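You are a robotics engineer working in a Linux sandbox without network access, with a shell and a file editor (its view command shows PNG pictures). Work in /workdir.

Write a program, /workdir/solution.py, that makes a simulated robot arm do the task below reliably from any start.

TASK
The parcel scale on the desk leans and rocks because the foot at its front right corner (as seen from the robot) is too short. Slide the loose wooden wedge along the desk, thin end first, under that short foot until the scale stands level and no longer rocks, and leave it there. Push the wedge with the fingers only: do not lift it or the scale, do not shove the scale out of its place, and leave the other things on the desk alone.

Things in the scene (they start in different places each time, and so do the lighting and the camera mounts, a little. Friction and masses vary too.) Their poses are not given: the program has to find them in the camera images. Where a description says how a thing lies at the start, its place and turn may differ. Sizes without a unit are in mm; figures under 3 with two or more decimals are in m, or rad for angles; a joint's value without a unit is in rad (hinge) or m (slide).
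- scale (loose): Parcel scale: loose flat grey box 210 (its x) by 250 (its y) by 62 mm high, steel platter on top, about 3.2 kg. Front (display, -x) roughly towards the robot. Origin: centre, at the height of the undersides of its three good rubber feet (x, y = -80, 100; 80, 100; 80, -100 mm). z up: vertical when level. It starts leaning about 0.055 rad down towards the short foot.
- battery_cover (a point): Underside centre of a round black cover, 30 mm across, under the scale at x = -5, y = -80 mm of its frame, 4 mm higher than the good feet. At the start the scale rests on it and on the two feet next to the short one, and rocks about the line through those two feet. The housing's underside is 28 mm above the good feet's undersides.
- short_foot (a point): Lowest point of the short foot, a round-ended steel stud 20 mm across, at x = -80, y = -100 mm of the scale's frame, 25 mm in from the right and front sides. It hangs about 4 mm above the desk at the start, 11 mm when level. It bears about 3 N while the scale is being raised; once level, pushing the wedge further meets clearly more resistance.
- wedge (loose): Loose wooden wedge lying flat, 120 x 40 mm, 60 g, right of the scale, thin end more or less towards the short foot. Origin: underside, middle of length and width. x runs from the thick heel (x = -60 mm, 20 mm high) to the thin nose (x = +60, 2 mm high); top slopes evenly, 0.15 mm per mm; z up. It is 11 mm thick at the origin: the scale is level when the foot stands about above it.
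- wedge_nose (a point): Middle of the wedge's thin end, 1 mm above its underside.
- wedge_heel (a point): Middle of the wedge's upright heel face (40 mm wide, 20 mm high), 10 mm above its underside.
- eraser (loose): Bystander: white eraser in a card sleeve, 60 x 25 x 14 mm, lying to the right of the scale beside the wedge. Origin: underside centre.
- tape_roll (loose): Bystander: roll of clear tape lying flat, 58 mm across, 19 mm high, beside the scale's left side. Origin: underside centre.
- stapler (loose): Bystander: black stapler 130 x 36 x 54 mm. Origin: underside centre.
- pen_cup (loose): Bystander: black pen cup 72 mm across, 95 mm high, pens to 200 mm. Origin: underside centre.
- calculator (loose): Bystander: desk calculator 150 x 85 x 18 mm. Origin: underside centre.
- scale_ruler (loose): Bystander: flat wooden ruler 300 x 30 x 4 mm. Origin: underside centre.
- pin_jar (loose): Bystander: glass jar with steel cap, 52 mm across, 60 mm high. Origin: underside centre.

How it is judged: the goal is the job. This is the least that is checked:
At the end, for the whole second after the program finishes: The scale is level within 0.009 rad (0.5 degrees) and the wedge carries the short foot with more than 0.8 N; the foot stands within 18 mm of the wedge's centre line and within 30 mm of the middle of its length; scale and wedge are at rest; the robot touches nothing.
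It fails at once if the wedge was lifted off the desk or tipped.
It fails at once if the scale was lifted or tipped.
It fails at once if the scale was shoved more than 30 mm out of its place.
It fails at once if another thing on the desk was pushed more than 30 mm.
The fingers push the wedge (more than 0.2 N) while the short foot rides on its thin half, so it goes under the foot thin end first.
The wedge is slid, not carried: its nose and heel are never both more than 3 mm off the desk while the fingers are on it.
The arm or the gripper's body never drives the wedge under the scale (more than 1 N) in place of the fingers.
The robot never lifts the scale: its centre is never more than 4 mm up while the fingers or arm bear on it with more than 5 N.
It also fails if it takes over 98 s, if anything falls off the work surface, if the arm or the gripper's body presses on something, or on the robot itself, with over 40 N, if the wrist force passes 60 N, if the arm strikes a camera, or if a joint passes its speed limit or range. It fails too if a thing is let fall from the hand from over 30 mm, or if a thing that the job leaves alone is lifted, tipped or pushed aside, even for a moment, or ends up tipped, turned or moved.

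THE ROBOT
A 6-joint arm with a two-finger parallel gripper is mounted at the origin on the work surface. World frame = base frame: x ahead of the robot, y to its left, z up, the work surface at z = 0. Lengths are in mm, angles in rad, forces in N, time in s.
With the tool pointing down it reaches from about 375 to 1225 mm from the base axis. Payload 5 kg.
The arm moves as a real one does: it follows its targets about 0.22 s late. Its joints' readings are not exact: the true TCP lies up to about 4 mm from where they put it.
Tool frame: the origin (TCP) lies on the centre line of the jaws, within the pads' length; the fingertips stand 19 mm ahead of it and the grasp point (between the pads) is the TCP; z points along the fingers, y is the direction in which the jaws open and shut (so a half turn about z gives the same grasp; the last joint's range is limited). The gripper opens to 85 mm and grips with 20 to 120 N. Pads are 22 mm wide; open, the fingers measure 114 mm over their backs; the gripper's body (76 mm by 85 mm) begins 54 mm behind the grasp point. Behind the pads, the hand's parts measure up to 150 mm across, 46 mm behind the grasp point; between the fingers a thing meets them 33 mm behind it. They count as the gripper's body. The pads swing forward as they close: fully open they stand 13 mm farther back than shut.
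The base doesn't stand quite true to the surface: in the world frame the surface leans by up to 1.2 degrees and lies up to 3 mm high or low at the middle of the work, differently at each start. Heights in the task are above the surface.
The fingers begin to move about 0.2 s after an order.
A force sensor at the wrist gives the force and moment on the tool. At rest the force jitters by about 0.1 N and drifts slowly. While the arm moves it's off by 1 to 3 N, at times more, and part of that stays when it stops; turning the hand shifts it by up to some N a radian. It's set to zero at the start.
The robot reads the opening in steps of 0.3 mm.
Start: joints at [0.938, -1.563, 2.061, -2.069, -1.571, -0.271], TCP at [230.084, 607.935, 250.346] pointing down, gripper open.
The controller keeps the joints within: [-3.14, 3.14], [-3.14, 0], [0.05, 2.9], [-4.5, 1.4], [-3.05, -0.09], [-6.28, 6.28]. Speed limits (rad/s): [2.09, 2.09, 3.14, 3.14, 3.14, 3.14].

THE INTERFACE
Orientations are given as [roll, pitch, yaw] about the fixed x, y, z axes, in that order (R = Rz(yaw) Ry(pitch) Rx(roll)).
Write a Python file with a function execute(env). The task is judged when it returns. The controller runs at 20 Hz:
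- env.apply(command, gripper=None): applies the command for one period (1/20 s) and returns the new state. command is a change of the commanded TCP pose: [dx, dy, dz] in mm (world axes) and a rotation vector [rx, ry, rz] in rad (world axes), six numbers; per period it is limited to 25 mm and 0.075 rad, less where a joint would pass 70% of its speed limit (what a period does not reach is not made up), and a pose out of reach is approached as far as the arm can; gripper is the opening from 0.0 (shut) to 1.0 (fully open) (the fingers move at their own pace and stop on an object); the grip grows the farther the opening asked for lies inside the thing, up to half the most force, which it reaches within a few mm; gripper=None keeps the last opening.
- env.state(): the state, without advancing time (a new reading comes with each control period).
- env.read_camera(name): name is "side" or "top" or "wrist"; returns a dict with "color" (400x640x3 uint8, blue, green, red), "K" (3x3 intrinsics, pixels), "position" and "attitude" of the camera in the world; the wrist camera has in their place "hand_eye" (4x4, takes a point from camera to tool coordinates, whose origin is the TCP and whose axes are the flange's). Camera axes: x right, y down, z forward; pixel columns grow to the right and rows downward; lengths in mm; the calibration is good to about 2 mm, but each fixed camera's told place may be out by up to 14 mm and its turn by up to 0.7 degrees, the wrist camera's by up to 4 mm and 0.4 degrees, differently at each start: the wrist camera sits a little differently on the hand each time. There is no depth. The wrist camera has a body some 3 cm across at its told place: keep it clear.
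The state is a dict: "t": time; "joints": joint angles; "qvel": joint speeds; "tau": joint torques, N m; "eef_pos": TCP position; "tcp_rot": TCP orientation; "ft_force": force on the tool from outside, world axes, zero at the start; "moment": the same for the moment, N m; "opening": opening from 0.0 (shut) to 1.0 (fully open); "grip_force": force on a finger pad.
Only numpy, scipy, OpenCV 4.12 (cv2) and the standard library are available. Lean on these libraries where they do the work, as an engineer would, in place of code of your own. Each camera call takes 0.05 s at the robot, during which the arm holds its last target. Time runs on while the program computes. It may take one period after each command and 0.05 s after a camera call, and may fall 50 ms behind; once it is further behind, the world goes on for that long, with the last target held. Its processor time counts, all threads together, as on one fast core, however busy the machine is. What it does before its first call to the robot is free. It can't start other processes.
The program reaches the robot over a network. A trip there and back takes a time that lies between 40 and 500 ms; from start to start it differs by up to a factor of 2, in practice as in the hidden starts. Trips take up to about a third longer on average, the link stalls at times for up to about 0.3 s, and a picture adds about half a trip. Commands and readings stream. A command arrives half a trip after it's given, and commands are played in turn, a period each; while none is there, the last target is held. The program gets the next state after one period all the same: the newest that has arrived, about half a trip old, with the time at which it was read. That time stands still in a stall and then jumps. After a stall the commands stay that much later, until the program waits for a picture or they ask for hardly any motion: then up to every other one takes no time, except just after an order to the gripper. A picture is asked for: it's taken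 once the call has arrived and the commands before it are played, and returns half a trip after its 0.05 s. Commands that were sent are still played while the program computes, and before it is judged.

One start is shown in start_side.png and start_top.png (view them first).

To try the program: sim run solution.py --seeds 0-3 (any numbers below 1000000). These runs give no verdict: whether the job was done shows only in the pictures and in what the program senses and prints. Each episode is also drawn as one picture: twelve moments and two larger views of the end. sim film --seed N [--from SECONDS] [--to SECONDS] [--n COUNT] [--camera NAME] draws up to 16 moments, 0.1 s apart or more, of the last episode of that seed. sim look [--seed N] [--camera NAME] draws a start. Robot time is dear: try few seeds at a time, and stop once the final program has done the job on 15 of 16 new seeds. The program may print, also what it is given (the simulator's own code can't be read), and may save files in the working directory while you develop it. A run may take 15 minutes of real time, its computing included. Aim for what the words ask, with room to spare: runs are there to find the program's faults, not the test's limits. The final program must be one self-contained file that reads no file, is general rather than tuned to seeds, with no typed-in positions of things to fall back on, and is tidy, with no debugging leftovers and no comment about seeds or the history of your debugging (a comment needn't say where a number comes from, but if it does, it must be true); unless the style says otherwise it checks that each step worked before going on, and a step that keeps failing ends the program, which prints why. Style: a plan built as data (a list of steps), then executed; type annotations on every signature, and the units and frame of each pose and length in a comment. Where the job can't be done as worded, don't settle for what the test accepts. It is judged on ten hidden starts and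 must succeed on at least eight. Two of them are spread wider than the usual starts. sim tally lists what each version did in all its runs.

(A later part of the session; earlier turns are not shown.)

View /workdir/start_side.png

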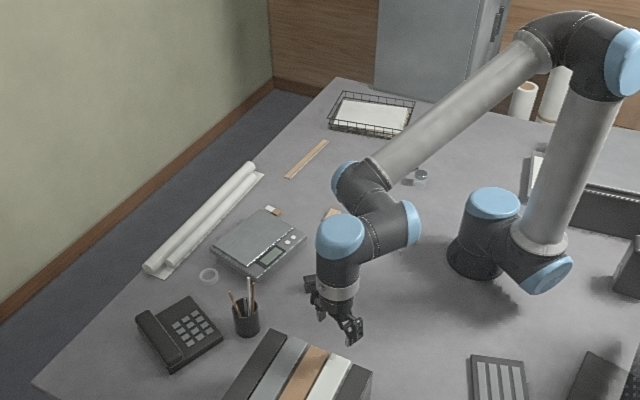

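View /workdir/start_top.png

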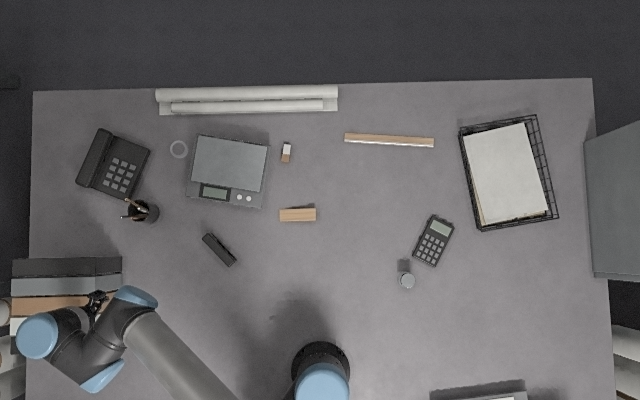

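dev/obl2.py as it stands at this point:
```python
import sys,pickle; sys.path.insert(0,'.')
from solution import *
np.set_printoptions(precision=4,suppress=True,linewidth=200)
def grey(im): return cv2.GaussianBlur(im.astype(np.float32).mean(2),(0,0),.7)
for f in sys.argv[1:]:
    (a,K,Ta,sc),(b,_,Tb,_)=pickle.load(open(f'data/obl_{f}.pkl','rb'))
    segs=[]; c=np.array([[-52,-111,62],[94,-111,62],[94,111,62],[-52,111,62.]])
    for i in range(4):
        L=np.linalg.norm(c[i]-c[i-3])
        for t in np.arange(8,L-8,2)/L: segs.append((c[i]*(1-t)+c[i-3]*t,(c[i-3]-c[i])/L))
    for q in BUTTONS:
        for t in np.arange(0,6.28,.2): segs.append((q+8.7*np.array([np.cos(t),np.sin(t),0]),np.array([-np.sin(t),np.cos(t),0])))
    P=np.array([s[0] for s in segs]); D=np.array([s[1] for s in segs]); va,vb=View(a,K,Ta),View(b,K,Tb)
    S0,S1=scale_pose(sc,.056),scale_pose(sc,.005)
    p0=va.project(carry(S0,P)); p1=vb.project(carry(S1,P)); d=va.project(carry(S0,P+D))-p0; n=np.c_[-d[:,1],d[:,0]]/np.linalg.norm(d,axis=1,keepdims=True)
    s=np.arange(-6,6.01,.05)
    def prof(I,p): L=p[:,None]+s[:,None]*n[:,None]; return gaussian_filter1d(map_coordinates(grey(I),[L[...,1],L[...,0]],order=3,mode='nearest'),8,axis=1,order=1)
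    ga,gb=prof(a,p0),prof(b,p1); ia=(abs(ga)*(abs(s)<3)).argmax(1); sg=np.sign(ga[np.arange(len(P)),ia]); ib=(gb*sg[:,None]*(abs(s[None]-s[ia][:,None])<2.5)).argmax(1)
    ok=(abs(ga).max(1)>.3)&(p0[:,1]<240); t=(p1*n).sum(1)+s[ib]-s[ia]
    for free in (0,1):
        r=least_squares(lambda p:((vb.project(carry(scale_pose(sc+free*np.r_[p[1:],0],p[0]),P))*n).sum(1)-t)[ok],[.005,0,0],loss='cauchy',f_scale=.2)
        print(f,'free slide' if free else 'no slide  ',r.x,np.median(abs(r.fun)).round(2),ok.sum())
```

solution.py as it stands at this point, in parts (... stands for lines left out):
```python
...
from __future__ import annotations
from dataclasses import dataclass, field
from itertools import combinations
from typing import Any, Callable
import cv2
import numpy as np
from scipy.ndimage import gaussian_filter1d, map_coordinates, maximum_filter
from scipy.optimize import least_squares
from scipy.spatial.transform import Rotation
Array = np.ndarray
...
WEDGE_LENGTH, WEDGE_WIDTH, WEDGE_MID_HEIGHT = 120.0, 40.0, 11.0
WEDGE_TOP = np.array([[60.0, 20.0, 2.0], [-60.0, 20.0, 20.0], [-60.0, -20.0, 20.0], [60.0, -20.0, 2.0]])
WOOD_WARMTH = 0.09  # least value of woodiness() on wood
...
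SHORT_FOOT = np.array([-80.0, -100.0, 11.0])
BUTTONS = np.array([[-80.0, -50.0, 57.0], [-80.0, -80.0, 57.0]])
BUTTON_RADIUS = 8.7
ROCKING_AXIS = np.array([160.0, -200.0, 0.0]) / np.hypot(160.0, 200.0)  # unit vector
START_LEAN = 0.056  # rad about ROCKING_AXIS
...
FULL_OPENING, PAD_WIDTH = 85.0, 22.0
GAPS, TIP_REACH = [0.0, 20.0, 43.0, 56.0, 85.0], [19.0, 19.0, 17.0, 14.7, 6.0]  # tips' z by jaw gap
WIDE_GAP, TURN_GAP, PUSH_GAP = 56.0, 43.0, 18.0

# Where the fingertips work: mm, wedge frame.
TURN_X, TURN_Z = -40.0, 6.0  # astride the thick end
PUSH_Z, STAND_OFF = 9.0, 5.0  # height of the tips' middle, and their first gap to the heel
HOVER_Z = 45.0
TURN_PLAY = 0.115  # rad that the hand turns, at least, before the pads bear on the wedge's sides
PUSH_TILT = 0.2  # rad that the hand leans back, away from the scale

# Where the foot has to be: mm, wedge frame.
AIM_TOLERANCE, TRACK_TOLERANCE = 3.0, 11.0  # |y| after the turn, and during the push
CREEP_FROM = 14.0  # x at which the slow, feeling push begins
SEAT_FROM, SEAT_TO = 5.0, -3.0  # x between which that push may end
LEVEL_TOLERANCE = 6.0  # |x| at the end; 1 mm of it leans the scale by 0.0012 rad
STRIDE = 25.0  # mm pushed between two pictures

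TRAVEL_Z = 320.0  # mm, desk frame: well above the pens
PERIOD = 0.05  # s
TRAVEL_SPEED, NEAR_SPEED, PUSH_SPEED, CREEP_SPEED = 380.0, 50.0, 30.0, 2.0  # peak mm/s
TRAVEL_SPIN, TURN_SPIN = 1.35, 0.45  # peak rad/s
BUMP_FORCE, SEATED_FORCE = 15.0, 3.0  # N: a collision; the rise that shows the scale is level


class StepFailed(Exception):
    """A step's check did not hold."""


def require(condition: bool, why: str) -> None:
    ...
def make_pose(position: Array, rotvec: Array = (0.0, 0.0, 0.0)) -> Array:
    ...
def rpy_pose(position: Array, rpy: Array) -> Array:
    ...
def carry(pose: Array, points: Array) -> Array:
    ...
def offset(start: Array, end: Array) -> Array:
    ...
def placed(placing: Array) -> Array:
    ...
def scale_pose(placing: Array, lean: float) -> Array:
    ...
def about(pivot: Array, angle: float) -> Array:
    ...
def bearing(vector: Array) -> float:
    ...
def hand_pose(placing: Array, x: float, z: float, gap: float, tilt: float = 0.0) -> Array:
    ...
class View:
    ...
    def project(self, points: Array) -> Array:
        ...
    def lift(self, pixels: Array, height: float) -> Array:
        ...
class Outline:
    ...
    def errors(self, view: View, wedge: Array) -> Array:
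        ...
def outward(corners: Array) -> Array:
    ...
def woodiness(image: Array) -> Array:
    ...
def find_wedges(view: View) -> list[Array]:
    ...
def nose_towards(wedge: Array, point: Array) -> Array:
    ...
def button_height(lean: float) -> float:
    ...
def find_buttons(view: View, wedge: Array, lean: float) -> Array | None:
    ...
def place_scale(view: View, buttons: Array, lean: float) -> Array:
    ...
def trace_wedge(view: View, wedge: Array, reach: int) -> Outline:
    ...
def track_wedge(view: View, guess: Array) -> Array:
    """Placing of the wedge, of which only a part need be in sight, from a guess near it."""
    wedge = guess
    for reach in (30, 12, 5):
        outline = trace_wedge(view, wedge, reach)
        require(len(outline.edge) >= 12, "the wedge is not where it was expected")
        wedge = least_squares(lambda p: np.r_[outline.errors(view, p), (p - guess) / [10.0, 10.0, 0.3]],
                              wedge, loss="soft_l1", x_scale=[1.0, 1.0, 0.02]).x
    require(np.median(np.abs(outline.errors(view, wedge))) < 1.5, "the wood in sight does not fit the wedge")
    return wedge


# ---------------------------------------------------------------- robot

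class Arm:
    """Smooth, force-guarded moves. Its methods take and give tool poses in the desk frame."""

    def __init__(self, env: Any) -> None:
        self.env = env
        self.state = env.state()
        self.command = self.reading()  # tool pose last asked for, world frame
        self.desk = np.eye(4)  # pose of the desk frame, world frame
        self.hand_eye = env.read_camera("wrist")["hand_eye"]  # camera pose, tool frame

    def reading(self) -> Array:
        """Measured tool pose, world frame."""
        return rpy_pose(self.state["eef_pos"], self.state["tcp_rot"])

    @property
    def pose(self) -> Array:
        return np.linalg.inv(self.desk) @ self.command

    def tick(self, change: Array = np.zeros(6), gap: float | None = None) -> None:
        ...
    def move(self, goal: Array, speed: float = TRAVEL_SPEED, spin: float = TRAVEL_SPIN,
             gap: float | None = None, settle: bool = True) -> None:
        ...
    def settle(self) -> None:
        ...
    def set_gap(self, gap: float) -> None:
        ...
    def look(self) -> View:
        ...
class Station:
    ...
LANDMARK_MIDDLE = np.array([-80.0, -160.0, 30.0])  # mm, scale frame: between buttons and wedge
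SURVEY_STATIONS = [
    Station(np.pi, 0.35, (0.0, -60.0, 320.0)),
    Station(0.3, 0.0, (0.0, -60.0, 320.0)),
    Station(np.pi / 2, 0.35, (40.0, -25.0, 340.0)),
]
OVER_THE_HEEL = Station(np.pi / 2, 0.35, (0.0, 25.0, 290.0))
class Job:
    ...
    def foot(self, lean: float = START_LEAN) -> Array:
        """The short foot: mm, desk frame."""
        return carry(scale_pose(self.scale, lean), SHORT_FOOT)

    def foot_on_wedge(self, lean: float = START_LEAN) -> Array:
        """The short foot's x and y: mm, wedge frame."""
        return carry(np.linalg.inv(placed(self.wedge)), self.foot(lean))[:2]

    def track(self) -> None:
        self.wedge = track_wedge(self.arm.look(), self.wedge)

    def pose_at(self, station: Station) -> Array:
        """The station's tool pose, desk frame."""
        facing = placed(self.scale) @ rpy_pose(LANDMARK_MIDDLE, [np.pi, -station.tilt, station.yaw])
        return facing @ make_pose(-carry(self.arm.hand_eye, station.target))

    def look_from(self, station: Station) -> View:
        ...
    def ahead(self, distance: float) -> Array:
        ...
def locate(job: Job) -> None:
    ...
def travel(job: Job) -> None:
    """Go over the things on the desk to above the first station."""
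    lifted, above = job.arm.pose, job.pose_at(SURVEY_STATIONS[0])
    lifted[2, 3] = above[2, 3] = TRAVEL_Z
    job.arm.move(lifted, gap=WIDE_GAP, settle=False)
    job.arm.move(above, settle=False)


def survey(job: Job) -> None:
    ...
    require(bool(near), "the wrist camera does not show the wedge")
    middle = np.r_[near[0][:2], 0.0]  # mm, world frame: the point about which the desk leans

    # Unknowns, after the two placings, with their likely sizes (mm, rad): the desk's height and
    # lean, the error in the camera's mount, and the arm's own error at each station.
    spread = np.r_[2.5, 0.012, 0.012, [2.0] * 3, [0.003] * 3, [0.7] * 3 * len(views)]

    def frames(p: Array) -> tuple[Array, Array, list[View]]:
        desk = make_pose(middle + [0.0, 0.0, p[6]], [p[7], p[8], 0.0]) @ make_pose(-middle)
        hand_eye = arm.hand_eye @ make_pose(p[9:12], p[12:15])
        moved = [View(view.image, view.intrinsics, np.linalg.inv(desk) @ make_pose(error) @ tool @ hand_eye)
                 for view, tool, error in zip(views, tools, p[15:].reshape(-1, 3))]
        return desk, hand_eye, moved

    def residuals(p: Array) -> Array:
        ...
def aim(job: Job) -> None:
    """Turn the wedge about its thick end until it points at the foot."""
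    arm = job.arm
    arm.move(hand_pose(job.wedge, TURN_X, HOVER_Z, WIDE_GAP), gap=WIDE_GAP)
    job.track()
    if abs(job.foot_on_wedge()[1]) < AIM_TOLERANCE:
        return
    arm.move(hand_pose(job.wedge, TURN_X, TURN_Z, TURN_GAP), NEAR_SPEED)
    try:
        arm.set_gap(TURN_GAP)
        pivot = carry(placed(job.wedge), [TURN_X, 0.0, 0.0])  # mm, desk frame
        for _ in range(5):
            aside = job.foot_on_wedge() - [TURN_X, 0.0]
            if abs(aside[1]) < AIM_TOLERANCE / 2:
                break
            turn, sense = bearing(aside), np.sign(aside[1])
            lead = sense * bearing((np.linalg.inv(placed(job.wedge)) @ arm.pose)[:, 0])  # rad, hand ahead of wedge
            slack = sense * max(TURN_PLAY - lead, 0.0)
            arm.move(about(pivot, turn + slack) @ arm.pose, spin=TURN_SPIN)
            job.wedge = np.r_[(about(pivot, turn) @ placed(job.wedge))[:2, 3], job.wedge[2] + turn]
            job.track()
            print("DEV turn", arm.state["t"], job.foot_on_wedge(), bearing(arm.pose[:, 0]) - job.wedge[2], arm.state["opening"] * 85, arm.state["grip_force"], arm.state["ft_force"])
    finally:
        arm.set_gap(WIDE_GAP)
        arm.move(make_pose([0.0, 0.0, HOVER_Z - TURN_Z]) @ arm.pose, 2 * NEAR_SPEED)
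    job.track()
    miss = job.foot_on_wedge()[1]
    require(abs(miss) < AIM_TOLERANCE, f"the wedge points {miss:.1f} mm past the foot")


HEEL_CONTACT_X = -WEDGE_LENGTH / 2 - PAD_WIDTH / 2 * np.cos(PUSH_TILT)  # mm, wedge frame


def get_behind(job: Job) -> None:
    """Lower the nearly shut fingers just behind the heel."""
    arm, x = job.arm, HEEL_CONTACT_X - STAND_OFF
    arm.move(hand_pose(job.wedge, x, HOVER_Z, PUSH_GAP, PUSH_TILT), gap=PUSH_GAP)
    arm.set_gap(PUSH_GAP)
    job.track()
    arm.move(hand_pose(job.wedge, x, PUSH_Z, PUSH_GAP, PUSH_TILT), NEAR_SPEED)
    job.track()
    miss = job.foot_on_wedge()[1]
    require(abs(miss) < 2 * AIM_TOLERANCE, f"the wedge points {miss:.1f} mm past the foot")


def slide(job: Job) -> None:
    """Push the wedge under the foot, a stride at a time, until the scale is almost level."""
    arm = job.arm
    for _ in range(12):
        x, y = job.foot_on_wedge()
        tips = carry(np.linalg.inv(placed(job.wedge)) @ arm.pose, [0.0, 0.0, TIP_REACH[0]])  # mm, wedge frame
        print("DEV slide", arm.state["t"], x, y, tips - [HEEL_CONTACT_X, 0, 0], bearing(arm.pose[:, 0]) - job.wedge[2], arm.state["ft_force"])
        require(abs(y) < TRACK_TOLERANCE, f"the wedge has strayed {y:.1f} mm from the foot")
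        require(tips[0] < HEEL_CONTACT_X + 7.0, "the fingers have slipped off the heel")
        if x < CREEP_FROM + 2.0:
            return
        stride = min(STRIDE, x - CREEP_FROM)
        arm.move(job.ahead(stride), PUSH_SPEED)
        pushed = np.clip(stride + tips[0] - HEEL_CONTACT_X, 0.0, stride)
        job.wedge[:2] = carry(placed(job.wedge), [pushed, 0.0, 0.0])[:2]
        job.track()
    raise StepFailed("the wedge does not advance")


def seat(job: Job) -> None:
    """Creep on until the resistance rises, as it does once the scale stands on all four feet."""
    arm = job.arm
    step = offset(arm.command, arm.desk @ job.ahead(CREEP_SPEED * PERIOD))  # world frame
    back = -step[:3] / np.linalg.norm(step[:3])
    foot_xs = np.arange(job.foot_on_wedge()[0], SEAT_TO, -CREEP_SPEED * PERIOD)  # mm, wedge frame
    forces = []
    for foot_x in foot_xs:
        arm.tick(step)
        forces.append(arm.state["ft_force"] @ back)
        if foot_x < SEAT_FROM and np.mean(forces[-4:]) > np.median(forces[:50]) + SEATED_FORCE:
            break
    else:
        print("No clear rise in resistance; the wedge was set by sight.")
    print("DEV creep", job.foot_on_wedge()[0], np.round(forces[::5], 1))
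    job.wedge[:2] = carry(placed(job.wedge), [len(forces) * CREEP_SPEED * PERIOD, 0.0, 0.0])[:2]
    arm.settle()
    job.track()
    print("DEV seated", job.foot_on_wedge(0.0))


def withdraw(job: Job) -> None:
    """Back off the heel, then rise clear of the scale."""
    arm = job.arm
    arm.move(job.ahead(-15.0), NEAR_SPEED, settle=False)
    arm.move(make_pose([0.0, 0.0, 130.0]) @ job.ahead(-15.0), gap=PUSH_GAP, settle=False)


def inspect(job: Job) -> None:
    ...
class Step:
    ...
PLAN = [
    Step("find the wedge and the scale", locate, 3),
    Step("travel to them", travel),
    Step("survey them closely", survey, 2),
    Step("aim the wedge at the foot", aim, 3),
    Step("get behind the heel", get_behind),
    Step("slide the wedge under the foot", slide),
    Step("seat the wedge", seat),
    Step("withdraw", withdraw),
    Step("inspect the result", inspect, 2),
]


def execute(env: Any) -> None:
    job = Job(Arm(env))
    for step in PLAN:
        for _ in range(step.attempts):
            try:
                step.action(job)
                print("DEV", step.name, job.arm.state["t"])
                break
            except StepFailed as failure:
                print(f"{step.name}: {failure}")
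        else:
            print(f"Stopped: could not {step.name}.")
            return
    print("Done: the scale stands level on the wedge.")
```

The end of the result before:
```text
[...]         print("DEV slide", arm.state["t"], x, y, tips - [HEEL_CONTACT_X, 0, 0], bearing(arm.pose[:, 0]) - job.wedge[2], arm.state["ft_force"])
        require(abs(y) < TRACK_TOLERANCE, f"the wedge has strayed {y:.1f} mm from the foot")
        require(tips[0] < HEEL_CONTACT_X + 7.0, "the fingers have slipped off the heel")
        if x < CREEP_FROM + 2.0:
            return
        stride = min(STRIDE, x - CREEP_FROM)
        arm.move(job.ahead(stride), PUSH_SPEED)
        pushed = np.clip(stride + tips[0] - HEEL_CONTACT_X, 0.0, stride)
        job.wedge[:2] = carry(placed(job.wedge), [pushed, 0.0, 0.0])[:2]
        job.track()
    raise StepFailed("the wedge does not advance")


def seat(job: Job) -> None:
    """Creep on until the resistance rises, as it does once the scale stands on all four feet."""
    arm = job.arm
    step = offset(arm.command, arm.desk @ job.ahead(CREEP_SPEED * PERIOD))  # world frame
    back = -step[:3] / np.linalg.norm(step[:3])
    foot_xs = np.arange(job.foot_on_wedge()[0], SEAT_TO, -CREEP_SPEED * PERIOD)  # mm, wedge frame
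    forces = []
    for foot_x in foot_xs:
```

```bash
cd /workdir; python3 dev/mk.py touch; sed -i 's/15.0, 3.0/25.0, 30.0/; s/SEAT_FROM, SEAT_TO = 5.0, -3.0/SEAT_FROM, SEAT_TO = 5.0, -15.0/; s/LEVEL_TOLERANCE = 6.0/LEVEL_TOLERANCE = 26.0/' dev/run.py; cp dev/run.py dev/overpush.py; sim run dev/overpush.py --seeds 1 | grep -v "DEV slide [0-9]"; sed 's/scale_pose(sc,.005)/scale_pose(sc,-.005)/' dev/obl2.py > dev/obl3.py; python3 dev/obl3.py 40484
```

```text
seed 1: ran (54.08 s, 0.73 s of it while the program computed)
  peaks (forces smoothed over 0.04 s; joint_speed as a share of its limit): {'wrist_N': 11.44, 'joint_speed': 0.54}
  printed:
    DEV find the wedge and the scale 0.0
    DEV travel to them 4.2167
    DEV survey [ 628.562 -148.238    1.726  664.094  107.966    0.225    2.638   -0.009   -0.001    2.255   -1.757    1.924    0.002    0.004    0.      -0.456   -0.143   -0.458   -0.164    0.221   -0.008    0.62
       -0.08     0.259] 0.22338968874787982 [True, True, True]
    DEV survey them closely 12.4
    DEV obl 16.8167
    DEV aim the wedge at the foot 18.7083
    DEV get behind the heel 22.0917
    DEV slide the wedge under the foot 33.0083
    No clear rise in resistance; the wedge was set by sight.
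    DEV creep 14.037292839131752 [ 2.5  2.6  2.2  2.3  2.4  2.5  2.4  2.4  2.5  2.5  2.3  2.5  2.3  2.2  2.3  2.5  2.6  2.8  2.8  3.   3.2  4.   3.8  4.4  4.4  4.7  5.4  5.5  5.7  6.1  6.5  6.9  7.   7.5  7.8  8.6  8.6  9.2  9.2
     10.2 10.2  9.8 10.5 10.7 10.9 10.9 10.8 11.  10.9 10.9 10.9 11.2 11.2 11.  10.9 10.7 10.5 10.4 10.5]
    DEV seated [-13.929  -3.816]
    DEV seat the wedge 48.0
    DEV withdraw 49.0
    The foot stands at x = -6.9, y = 3.0 mm on the wedge.
    DEV inspect the result 50.475
    DEV obl 52.65
    Done: the scale stands level on the wedge.
    saved 40484
seed 1 drawn, picture: /workdir/pics/film_10_1.png
1 run
40484 no slide   [0.0234 0.     0.    ] 1.72 400
40484 free slide [-0.013  -3.1827  0.9597] 0.43 400
```

```bash
cd /workdir; python3 - <<'E'
import re
t=open('solution.py').read()
def rep(a,b):
    global t
    assert t.count(a)==1,a
    t=t.replace(a,b)
t=''.join(l for l in t.splitlines(True) if '"DEV' not in l)
rep("BUMP_FORCE, SEATED_FORCE = 15.0, 3.0  # N: a collision; the rise that shows the scale is level",
"BUMP_FORCE = 15.0  # N of change during a move that counts as a collision\nSEATED_FORCE = 3.8  # N by which the resistance has risen when all four feet share the load")
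rep("5.0, -3.0  # x","4.0, -2.5  # x")
rep("HEEL_CONTACT_X = -WEDGE_LENGTH / 2 - PAD_WIDTH / 2 * np.cos(PUSH_TILT)  # mm, wedge frame\n\n\n","")
rep("away from the scale\n","away from the scale\nHEEL_CONTACT_X = -WEDGE_LENGTH / 2 - PAD_WIDTH / 2 * np.cos(PUSH_TILT)  # tips' middle when pushing\n")
rep("""    back = -step[:3] / np.linalg.norm(step[:3])
""","""    back = -step[:3] / np.linalg.norm(step[:3])  # unit vector, world frame
""")
rep("""    forces = []
    for foot_x""","""    forces, rise = [], 0.0  # N against the push
    for foot_x""")
rep("""        if foot_x < SEAT_FROM and np.mean(forces[-4:]) > np.median(forces[:50]) + SEATED_FORCE:
            break
    else:
        print("No clear rise in resistance; the wedge was set by sight.")
""","""        rise = np.mean(forces[-4:]) - np.median(forces[:50])
        if foot_x < SEAT_FROM and rise > SEATED_FORCE:
            break
    print(f"The resistance rose by {rise:.1f} N.")
""")
rep("""    arm.settle()
    job.track()


def withdraw""","""    arm.settle()
    job.track()
    require(abs(job.foot_on_wedge(0.0)[0]) < LEVEL_TOLERANCE, "the wedge did not follow the fingers")


def withdraw""")
rep("""    arm.move(make_pose([0.0, 0.0, 130.0]) @ job.ahead(-15.0), gap=PUSH_GAP, settle=False)""",
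"""    arm.move(make_pose([0.0, 0.0, CLEAR_RISE]) @ job.ahead(-BACK_OFF))""")
rep("job.ahead(-15.0), NEAR","job.ahead(-BACK_OFF), NEAR")
rep("TRAVEL_Z = 320.0","BACK_OFF, CLEAR_RISE = 15.0, 130.0  # mm back and up, desk frame, on leaving the wedge\nTRAVEL_Z = 320.0")
a=t.index("def execute(")
t=t[:a]+'''def perform(step: Step, job: Job) -> bool:
    """Try a step as often as it allows, printing why an attempt failed."""
    for _ in range(step.attempts):
        try:
            step.action(job)
            return True
        except StepFailed as failure:
            print(f"{step.name}: {failure}")
    return False


def execute(env: Any) -> None:
    job = Job(Arm(env))
    for step in PLAN:
        if not perform(step, job):
            print(f"Stopped: could not {step.name}.")
            if job.arm.pose[2, 3] < CLEAR_RISE:
                perform(Step("withdraw", withdraw), job)
            return
    print("Done: the scale stands level on the wedge.")
'''
rep("""        hand_eye = arm.hand_eye @ make_pose(p[9:12]""","""        hand_eye = arm.hand_eye @ make_pose(p[9:12]""")
rep("""    def frames(p: Array) -> tuple[Array, Array, list[View]]:
""","""    def frames(p: Array) -> tuple[Array, Array, list[View]]:
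        \"\"\"The desk's pose (world frame), the camera's (tool frame) and the corrected views.\"\"\"
""")
rep("""    lifted, above = job.arm.pose, job.pose_at(SURVEY_STATIONS[0])""","""    lifted, above = job.arm.pose, job.pose_at(SURVEY_STATIONS[0])  # tool poses, desk frame""")
rep("""            aside = job.foot_on_wedge() - [TURN_X, 0.0]""","""            aside = job.foot_on_wedge() - [TURN_X, 0.0]  # mm from the pivot, wedge frame""")
rep("""    arm, x = job.arm, HEEL_CONTACT_X - STAND_OFF""","""    arm, x = job.arm, HEEL_CONTACT_X - STAND_OFF  # mm, wedge frame""")
rep("""HEEL_CONTACT_X, 0.0, stride)""","""HEEL_CONTACT_X, 0.0, stride)  # mm""")
rep("""    def pose(self) -> Array:
""","""    def pose(self) -> Array:
        \"\"\"Commanded tool pose, desk frame.\"\"\"
""")
rep("""    def track(self) -> None:
""","""    def track(self) -> None:
        \"\"\"Update the wedge's placing from a new wrist picture.\"\"\"
""")
open('solution.py','w').write(t)
E
python3 dev/mk.py; sim run dev/run.py --seeds 192,6,60,196
```

```text
seed 192: ran (45.4 s, 0.37 s of it while the program computed)
  peaks (forces smoothed over 0.04 s; joint_speed as a share of its limit): {'wrist_N': 6.59, 'joint_speed': 0.56}
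  printed:
    The resistance rose by 3.9 N.
    The foot stands at x = 1.1, y = -0.6 mm on the wedge.
    Done: the scale stands level on the wedge.
    saved 41389
seed 6: ran (47.59 s, 0.48 s of it while the program computed)
  peaks (forces smoothed over 0.04 s; joint_speed as a share of its limit): {'wrist_N': 6.55, 'joint_speed': 0.62}
  printed:
    The resistance rose by 3.8 N.
    The foot stands at x = 0.5, y = -1.3 mm on the wedge.
    Done: the scale stands level on the wedge.
    saved 43880
seed 60: ran (49.46 s, 0.39 s of it while the program computed)
  peaks (forces smoothed over 0.04 s; joint_speed as a share of its limit): {'wrist_N': 6.9, 'joint_speed': 0.56}
  printed:
    The resistance rose by 3.9 N.
    The foot stands at x = -0.3, y = -0.4 mm on the wedge.
    Done: the scale stands level on the wedge.
    saved 41197
seed 196: ran (50.58 s, 0.44 s of it while the program computed)
  peaks (forces smoothed over 0.04 s; joint_speed as a share of its limit): {'wrist_N': 6.65, 'joint_speed': 0.57}
  printed:
    The resistance rose by 3.8 N.
    The foot stands at x = 0.8, y = 0.1 mm on the wedge.
    Done: the scale stands level on the wedge.
    saved 42401
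seed 6 drawn, picture: /workdir/pics/film_14_6.png
seed 60 drawn, picture: /workdir/pics/film_14_60.png
seed 192 drawn, picture: /workdir/pics/film_14_192.png
seed 196 drawn, picture: /workdir/pics/film_14_196.png
4 run
```

```bash
cd /workdir; sim film --seed 196 --from 12 --to 48 --n 16 --camera wrist; python3 - <<'E'
import pickle,numpy as np
np.set_printoptions(precision=2,suppress=True)
for f in (41389,43880,41197,42401):
    s,l=pickle.load(open(f'data/run_{f}.pkl','rb')); q=np.array([x[2]['joints'] for x in l]); print(q.min(0),q.max(0))
E
```

View /workdir/pics/film_14_6.png

```text
picture: /workdir/pics/part_0_196.png
[-1.   -2.09  1.99 -2.63 -1.67 -3.41] [ 0.94 -1.49  2.6  -1.55 -1.29 -0.27]
[-0.74 -2.13  1.99 -2.62 -1.63 -3.29] [ 0.94 -1.56  2.64 -1.54 -1.27 -0.27]
[-0.91 -1.9   1.91 -2.58 -1.79 -3.79] [ 0.94 -1.28  2.4  -1.59 -1.4  -0.27]
[-0.95 -1.88  1.92 -2.59 -1.77 -3.73] [ 0.94 -1.34  2.47 -1.59 -1.37 -0.27]
```

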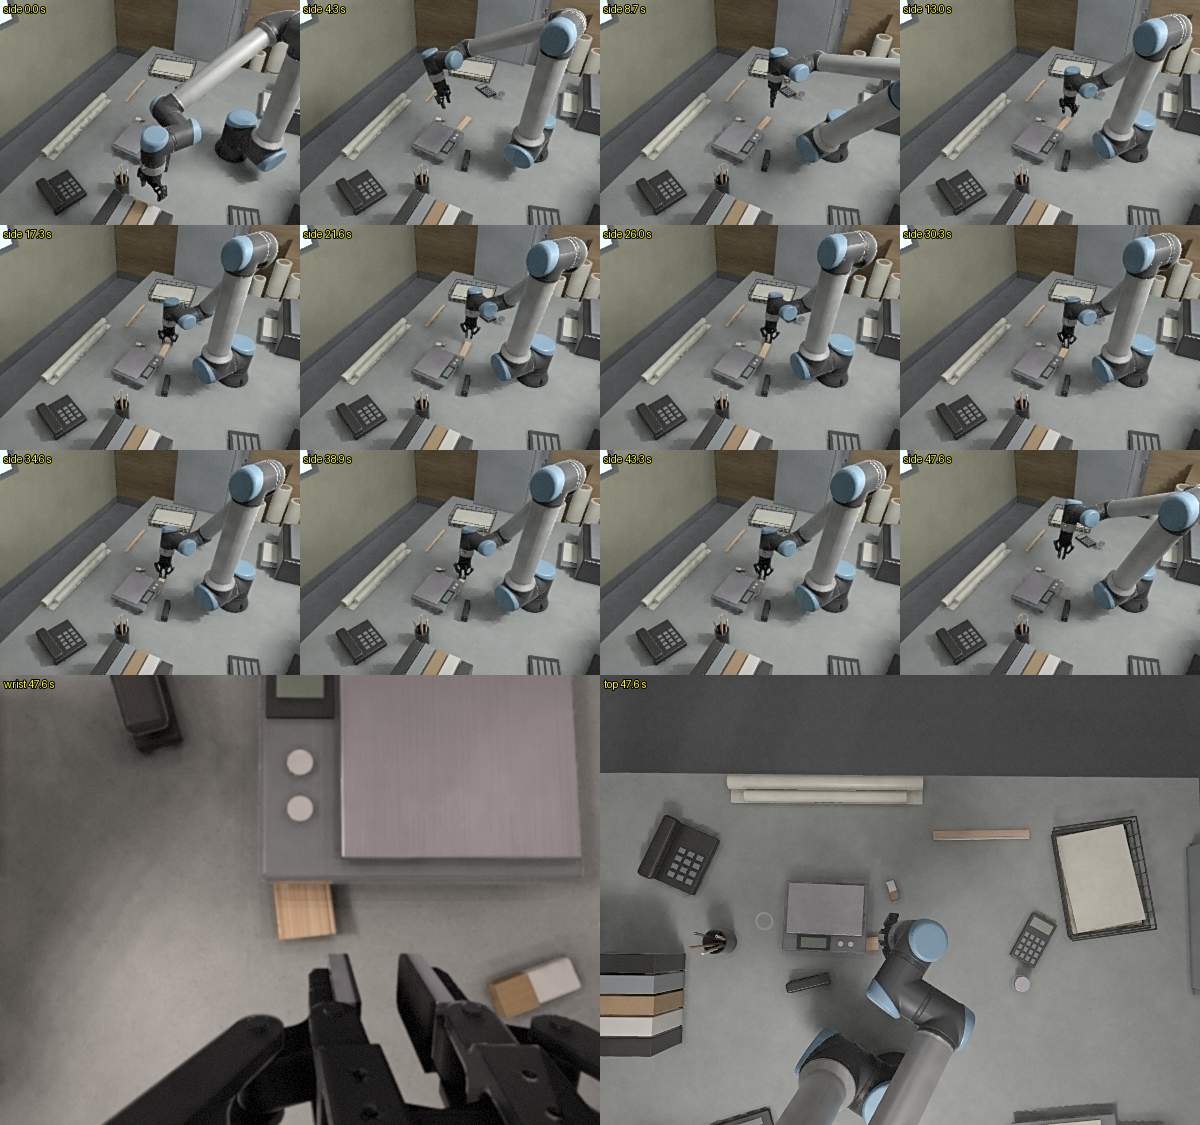

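View /workdir/pics/part_0_196.png

```bash
cd /workdir; sed -n 1,70p solution.py; awk 'length>120' solution.py; python3 -m pyflakes solution.py 2>&1 | head -3
```

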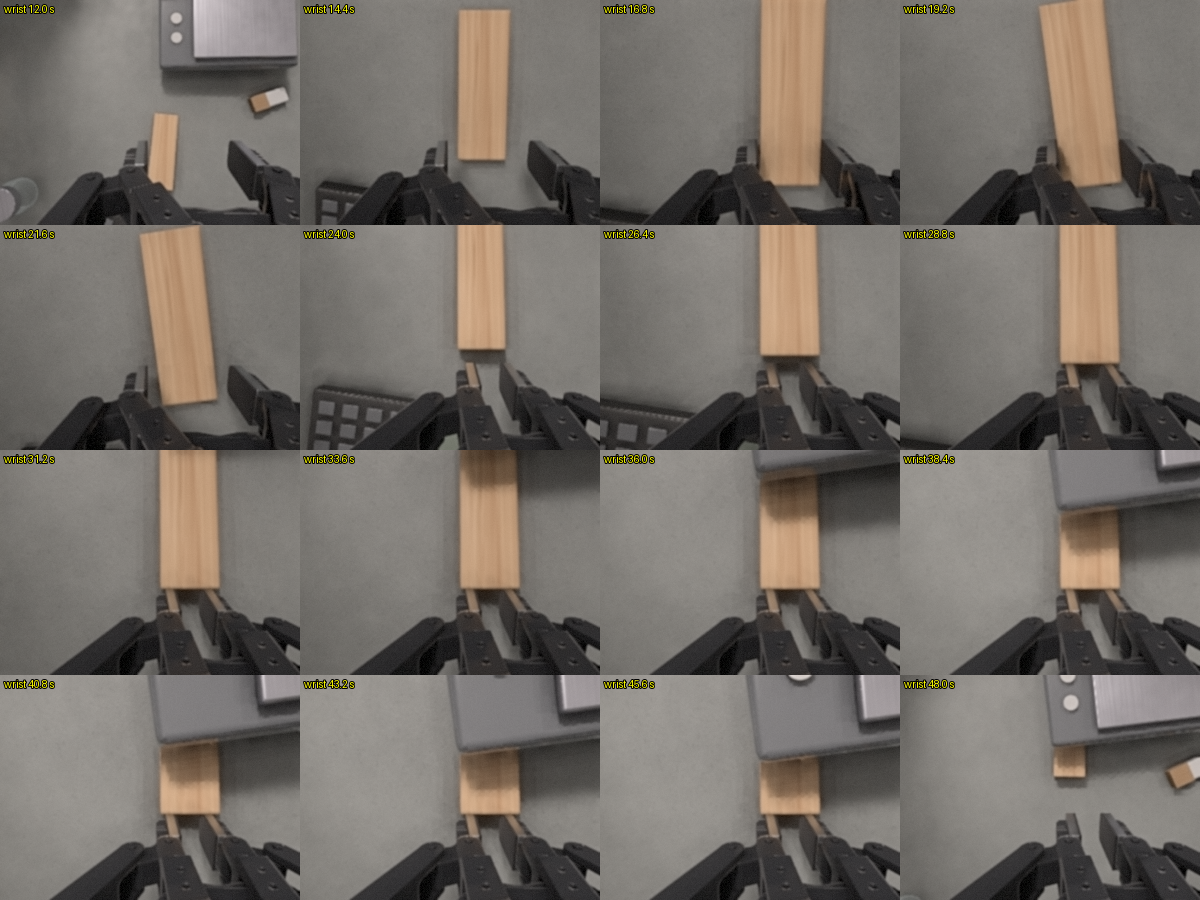

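```text
"""Level the parcel scale by sliding the wedge under its short foot.

The foot is hidden under the housing, so it is located from the scale's two white buttons.
The wedge is turned towards the foot between two fingers that stand just clear of its sides,
and then pushed by the heel until the resistance rises. It is never gripped.

Lengths are in mm, angles in rad, forces in N, times in s. Frames:
  world  the robot's base frame.
  desk   the world frame, tilted and raised so that the desk's surface is z = 0.
  scale, wedge, tool, camera  as in the task description.
A pose is a 4x4 matrix. A placing is [x, y, yaw] of a thing on the desk, in the desk frame.
"""
from __future__ import annotations

from dataclasses import dataclass, field
from itertools import combinations
from typing import Any, Callable

import cv2
import numpy as np
from scipy.ndimage import gaussian_filter1d, map_coordinates, maximum_filter
from scipy.optimize import least_squares
from scipy.spatial.transform import Rotation

Array = np.ndarray

# The wedge: mm, wedge frame. The corners of its top run anticlockwise from the nose's left.
WEDGE_LENGTH, WEDGE_WIDTH, WEDGE_MID_HEIGHT = 120.0, 40.0, 11.0
WEDGE_TOP = np.array([[60.0, 20.0, 2.0], [-60.0, 20.0, 20.0], [-60.0, -20.0, 20.0], [60.0, -20.0, 2.0]])
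WOOD_WARMTH = 0.09  # least value of woodiness() on wood

# The scale: mm, scale frame. The buttons' tops were measured in wrist pictures.
SHORT_FOOT = np.array([-80.0, -100.0, 11.0])
BUTTONS = np.array([[-80.0, -50.0, 57.0], [-80.0, -80.0, 57.0]])
BUTTON_RADIUS = 8.7
ROCKING_AXIS = np.array([160.0, -200.0, 0.0]) / np.hypot(160.0, 200.0)  # unit vector
START_LEAN = 0.056  # rad about ROCKING_AXIS

# The hand: mm, tool frame.
FULL_OPENING, PAD_WIDTH = 85.0, 22.0
GAPS, TIP_REACH = [0.0, 20.0, 43.0, 56.0, 85.0], [19.0, 19.0, 17.0, 14.7, 6.0]  # tips' z by jaw gap
WIDE_GAP, TURN_GAP, PUSH_GAP = 56.0, 43.0, 18.0

# Where the fingertips work: mm, wedge frame.
TURN_X, TURN_Z = -40.0, 6.0  # astride the thick end
PUSH_Z, STAND_OFF = 9.0, 5.0  # height of the tips' middle, and their first gap to the heel
HOVER_Z = 45.0
TURN_PLAY = 0.115  # rad that the hand turns, at least, before the pads bear on the wedge's sides
PUSH_TILT = 0.2  # rad that the hand leans back, away from the scale
HEEL_CONTACT_X = -WEDGE_LENGTH / 2 - PAD_WIDTH / 2 * np.cos(PUSH_TILT)  # tips' middle when pushing

# Where the foot has to be: mm, wedge frame.
AIM_TOLERANCE, TRACK_TOLERANCE = 3.0, 11.0  # |y| after the turn, and during the push
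CREEP_FROM = 14.0  # x at which the slow, feeling push begins
SEAT_FROM, SEAT_TO = 4.0, -2.5  # x between which that push may end
LEVEL_TOLERANCE = 6.0  # |x| at the end; 1 mm of it leans the scale by 0.0012 rad
STRIDE = 25.0  # mm pushed between two pictures

BACK_OFF, CLEAR_RISE = 15.0, 130.0  # mm back and up, desk frame, on leaving the wedge
TRAVEL_Z = 320.0  # mm, desk frame: well above the pens
PERIOD = 0.05  # s
TRAVEL_SPEED, NEAR_SPEED, PUSH_SPEED, CREEP_SPEED = 380.0, 50.0, 30.0, 2.0  # peak mm/s
TRAVEL_SPIN, TURN_SPIN = 1.35, 0.45  # peak rad/s
BUMP_FORCE = 15.0  # N of change during a move that counts as a collision
SEATED_FORCE = 3.8  # N by which the resistance has risen when all four feet share the load


class StepFailed(Exception):
    """A step's check did not hold."""
```

```bash
cd /workdir; sim run solution.py --seeds 5000-5003 | grep -v drawn; sim run solution.py --seeds 5004-5007 | grep -v drawn
```

```text
seed 5000: ran (46.63 s, 0.46 s of it while the program computed)
  peaks (forces smoothed over 0.04 s; joint_speed as a share of its limit): {'wrist_N': 9.0, 'joint_speed': 0.56}
  printed:
    The resistance rose by 3.9 N.
    The foot stands at x = 2.3, y = 0.6 mm on the wedge.
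    Done: the scale stands level on the wedge.
seed 5001: ran (49.07 s, 0.3 s of it while the program computed)
  peaks (forces smoothed over 0.04 s; joint_speed as a share of its limit): {'wrist_N': 6.64, 'joint_speed': 0.56}
  printed:
    The resistance rose by 3.8 N.
    The foot stands at x = 0.1, y = -0.1 mm on the wedge.
    Done: the scale stands level on the wedge.
seed 5002: ran (46.33 s, 0.28 s of it while the program computed)
  peaks (forces smoothed over 0.04 s; joint_speed as a share of its limit): {'wrist_N': 6.99, 'joint_speed': 0.51}
  printed:
    The resistance rose by 3.8 N.
    The foot stands at x = 0.4, y = 1.0 mm on the wedge.
    Done: the scale stands level on the wedge.
seed 5003: ran (46.72 s, 0.31 s of it while the program computed)
  peaks (forces smoothed over 0.04 s; joint_speed as a share of its limit): {'wrist_N': 7.75, 'joint_speed': 0.55}
  printed:
    The resistance rose by 3.9 N.
    The foot stands at x = 1.6, y = 1.5 mm on the wedge.
    Done: the scale stands level on the wedge.
4 run
seed 5004: ran (47.73 s, 0.44 s of it while the program computed)
  peaks (forces smoothed over 0.04 s; joint_speed as a share of its limit): {'wrist_N': 6.71, 'joint_speed': 0.56}
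  printed:
    The resistance rose by 3.9 N.
    The foot stands at x = 0.7, y = -0.3 mm on the wedge.
    Done: the scale stands level on the wedge.
seed 5005: ran (48.95 s, 0.53 s of it while the program computed)
  peaks (forces smoothed over 0.04 s; joint_speed as a share of its limit): {'wrist_N': 6.23, 'joint_speed': 0.5}
  printed:
    The resistance rose by 3.8 N.
    The foot stands at x = 0.8, y = -1.1 mm on the wedge.
    Done: the scale stands level on the wedge.
seed 5006: ran (39.69 s, 0.39 s of it while the program computed)
  peaks (forces smoothed over 0.04 s; joint_speed as a share of its limit): {'wrist_N': 6.58, 'joint_speed': 0.53}
  printed:
    The resistance rose by 3.8 N.
    The foot stands at x = 0.5, y = 0.1 mm on the wedge.
    Done: the scale stands level on the wedge.
seed 5007: ran (49.58 s, 0.42 s of it while the program computed)
  peaks (forces smoothed over 0.04 s; joint_speed as a share of its limit): {'wrist_N': 6.91, 'joint_speed': 0.52}
  printed:
    The resistance rose by 3.9 N.
    The foot stands at x = 1.4, y = -0.5 mm on the wedge.
    Done: the scale stands level on the wedge.
4 run
```

```bash
cd /workdir; sim run solution.py --seeds 5008-5011 | grep -v drawn; sim run solution.py --seeds 5012-5015 | grep -v drawn; sim tally; python3 - <<'E'
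import cv2,glob,numpy as np
I=[]
for s in range(5000,5016):
    im=cv2.imread(glob.glob(f'pics/film_*_{s}.png')[0]); I.append(cv2.resize(im[675:,:600],(400,300),interpolation=cv2.INTER_AREA))
cv2.imwrite('m.png',np.vstack([np.hstack(I[k:k+4]) for k in range(0,16,4)]))
E
```

View /workdir/m.png

```text
seed 5008: ran (41.99 s, 0.43 s of it while the program computed)
  peaks (forces smoothed over 0.04 s; joint_speed as a share of its limit): {'wrist_N': 5.79, 'joint_speed': 0.51}
  printed:
    The resistance rose by 3.4 N.
    The foot stands at x = -0.5, y = 2.7 mm on the wedge.
    Done: the scale stands level on the wedge.
seed 5009: ran (49.88 s, 0.33 s of it while the program computed)
  peaks (forces smoothed over 0.04 s; joint_speed as a share of its limit): {'wrist_N': 6.76, 'joint_speed': 0.5}
  printed:
    The resistance rose by 3.8 N.
    The foot stands at x = 0.9, y = 0.9 mm on the wedge.
    Done: the scale stands level on the wedge.
seed 5010: ran (49.43 s, 0.36 s of it while the program computed)
  peaks (forces smoothed over 0.04 s; joint_speed as a share of its limit): {'wrist_N': 6.31, 'joint_speed': 0.49}
  printed:
    The resistance rose by 3.8 N.
    The foot stands at x = -0.2, y = -0.2 mm on the wedge.
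    Done: the scale stands level on the wedge.
seed 5011: ran (48.35 s, 0.25 s of it while the program computed)
  peaks (forces smoothed over 0.04 s; joint_speed as a share of its limit): {'wrist_N': 6.83, 'joint_speed': 0.57}
  printed:
    The resistance rose by 3.9 N.
    The foot stands at x = 0.9, y = 0.2 mm on the wedge.
    Done: the scale stands level on the wedge.
4 run
seed 5012: ran (48.9 s, 0.17 s of it while the program computed)
  peaks (forces smoothed over 0.04 s; joint_speed as a share of its limit): {'wrist_N': 7.16, 'joint_speed': 0.58}
  printed:
    The resistance rose by 3.8 N.
    The foot stands at x = 0.1, y = 0.4 mm on the wedge.
    Done: the scale stands level on the wedge.
seed 5013: ran (48.15 s, 0.34 s of it while the program computed)
  peaks (forces smoothed over 0.04 s; joint_speed as a share of its limit): {'wrist_N': 7.36, 'joint_speed': 0.52}
  printed:
    The resistance rose by 3.8 N.
    The foot stands at x = 1.2, y = 0.0 mm on the wedge.
    Done: the scale stands level on the wedge.
seed 5014: ran (46.46 s, 0.76 s of it while the program computed)
  peaks (forces smoothed over 0.04 s; joint_speed as a share of its limit): {'wrist_N': 5.55, 'joint_speed': 0.57}
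  printed:
    The resistance rose by 3.4 N.
    The foot stands at x = -0.9, y = 0.1 mm on the wedge.
    Done: the scale stands level on the wedge.
seed 5015: ran (47.95 s, 0.77 s of it while the program computed)
  peaks (forces smoothed over 0.04 s; joint_speed as a share of its limit): {'wrist_N': 6.14, 'joint_speed': 0.56}
  printed:
    The resistance rose by 3.9 N.
    The foot stands at x = -0.3, y = 0.5 mm on the wedge.
    Done: the scale stands level on the wedge.
4 run
version 1, dev/e0.py: 1 runs, on seeds 0; peak wrist force 0 N, highest fall 0 mm, largest shift of a thing to be left alone 0 mm
version 2, dev/e1.py: 1 runs, on seeds 0; peak wrist force 1 N, highest fall 0 mm, largest shift of a thing to be left alone 0 mm
version 3, dev/e2.py: 1 runs, on seeds 20; peak wrist force 2 N, highest fall 0 mm, largest shift of a thing to be left alone 0 mm
version 4, dev/run.py: 1 runs, on seeds 20; peak wrist force 8 N, highest fall 0 mm, largest shift of a thing to be left alone 4 mm
version 5, dev/run.py: 3 runs, on seeds 1,26,42; peak wrist force 50 N, highest fall 0 mm, largest shift of a thing to be left alone 3 mm
version 6, dev/run.py: 2 runs, on seeds 1,26; peak wrist force 6 N, highest fall 0 mm, largest shift of a thing to be left alone 3 mm
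version 7, dev/overpush.py: 1 runs, on seeds 1; peak wrist force 11 N, highest fall 0 mm, largest shift of a thing to be left alone 5 mm
version 8, dev/run.py: 4 runs, on seeds 6,60,192,196; peak wrist force 7 N, highest fall 0 mm, largest shift of a thing to be left alone 3 mm
version 9, solution.py as it stands: 16 runs, on seeds 5000-5015; peak wrist force 9 N, highest fall 0 mm, largest shift of a thing to be left alone 4 mm
```

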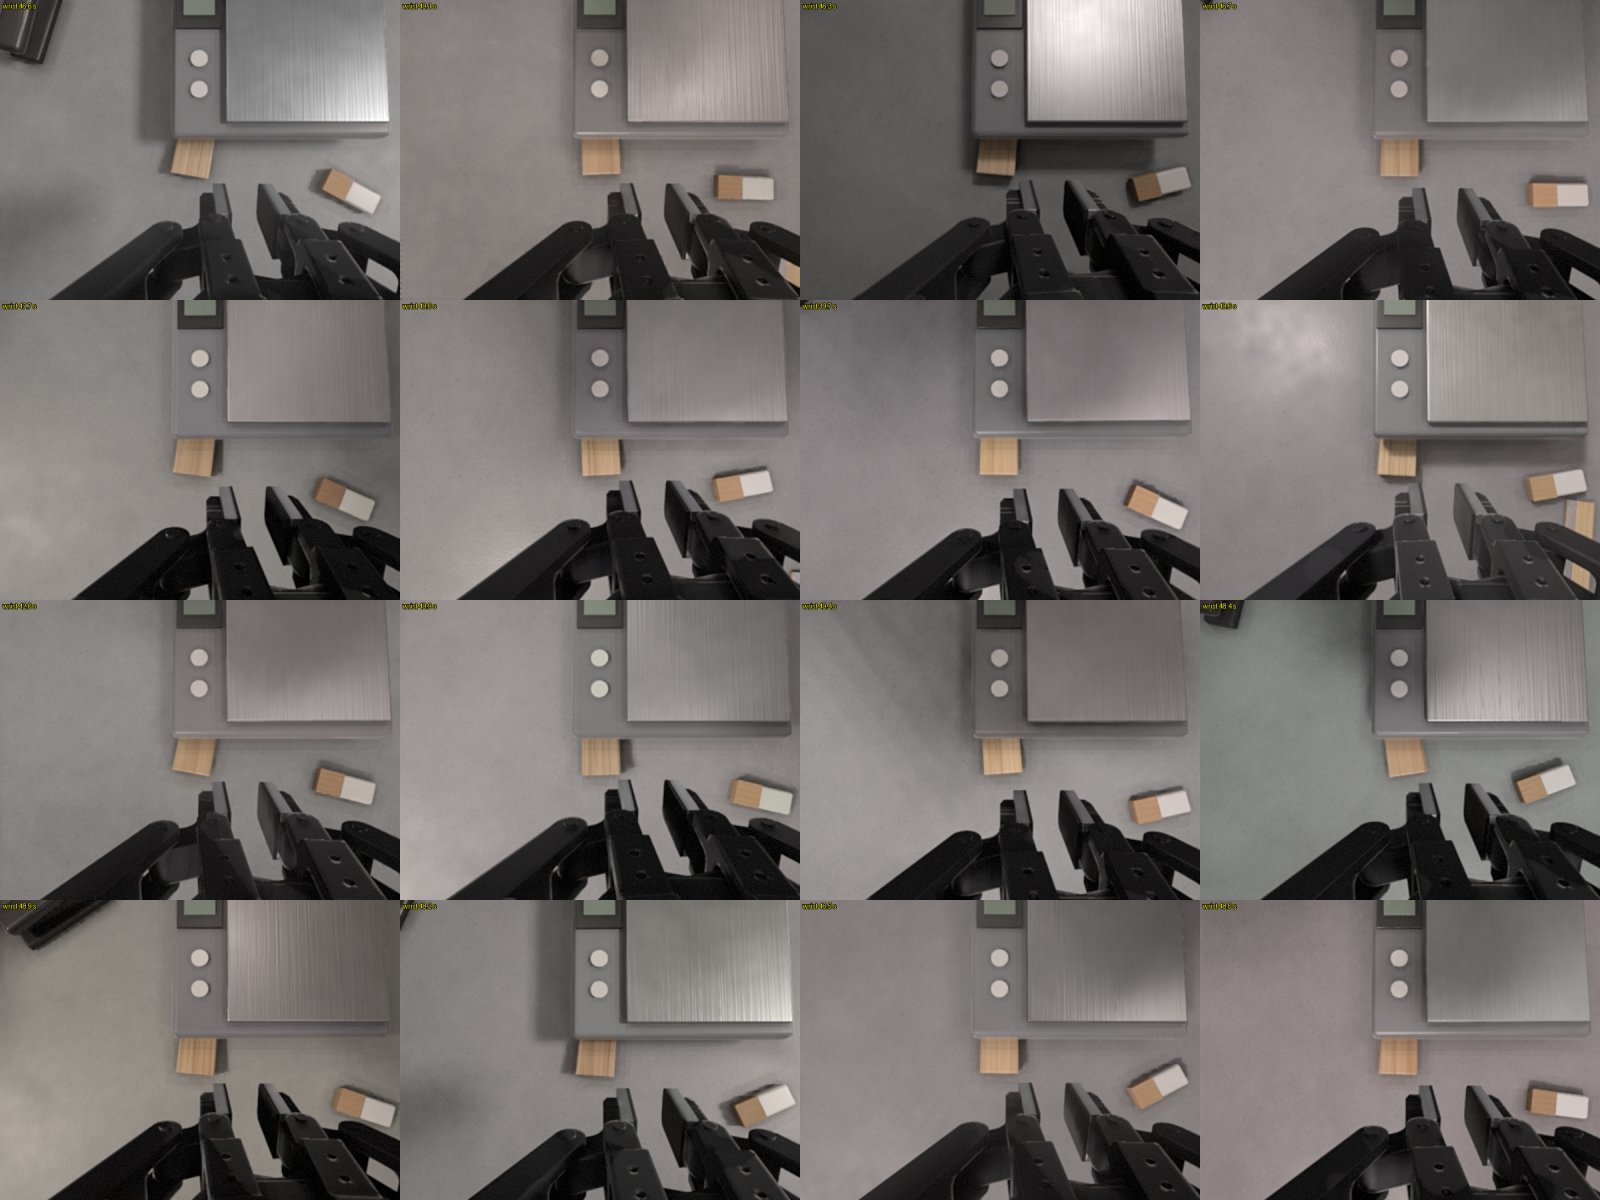

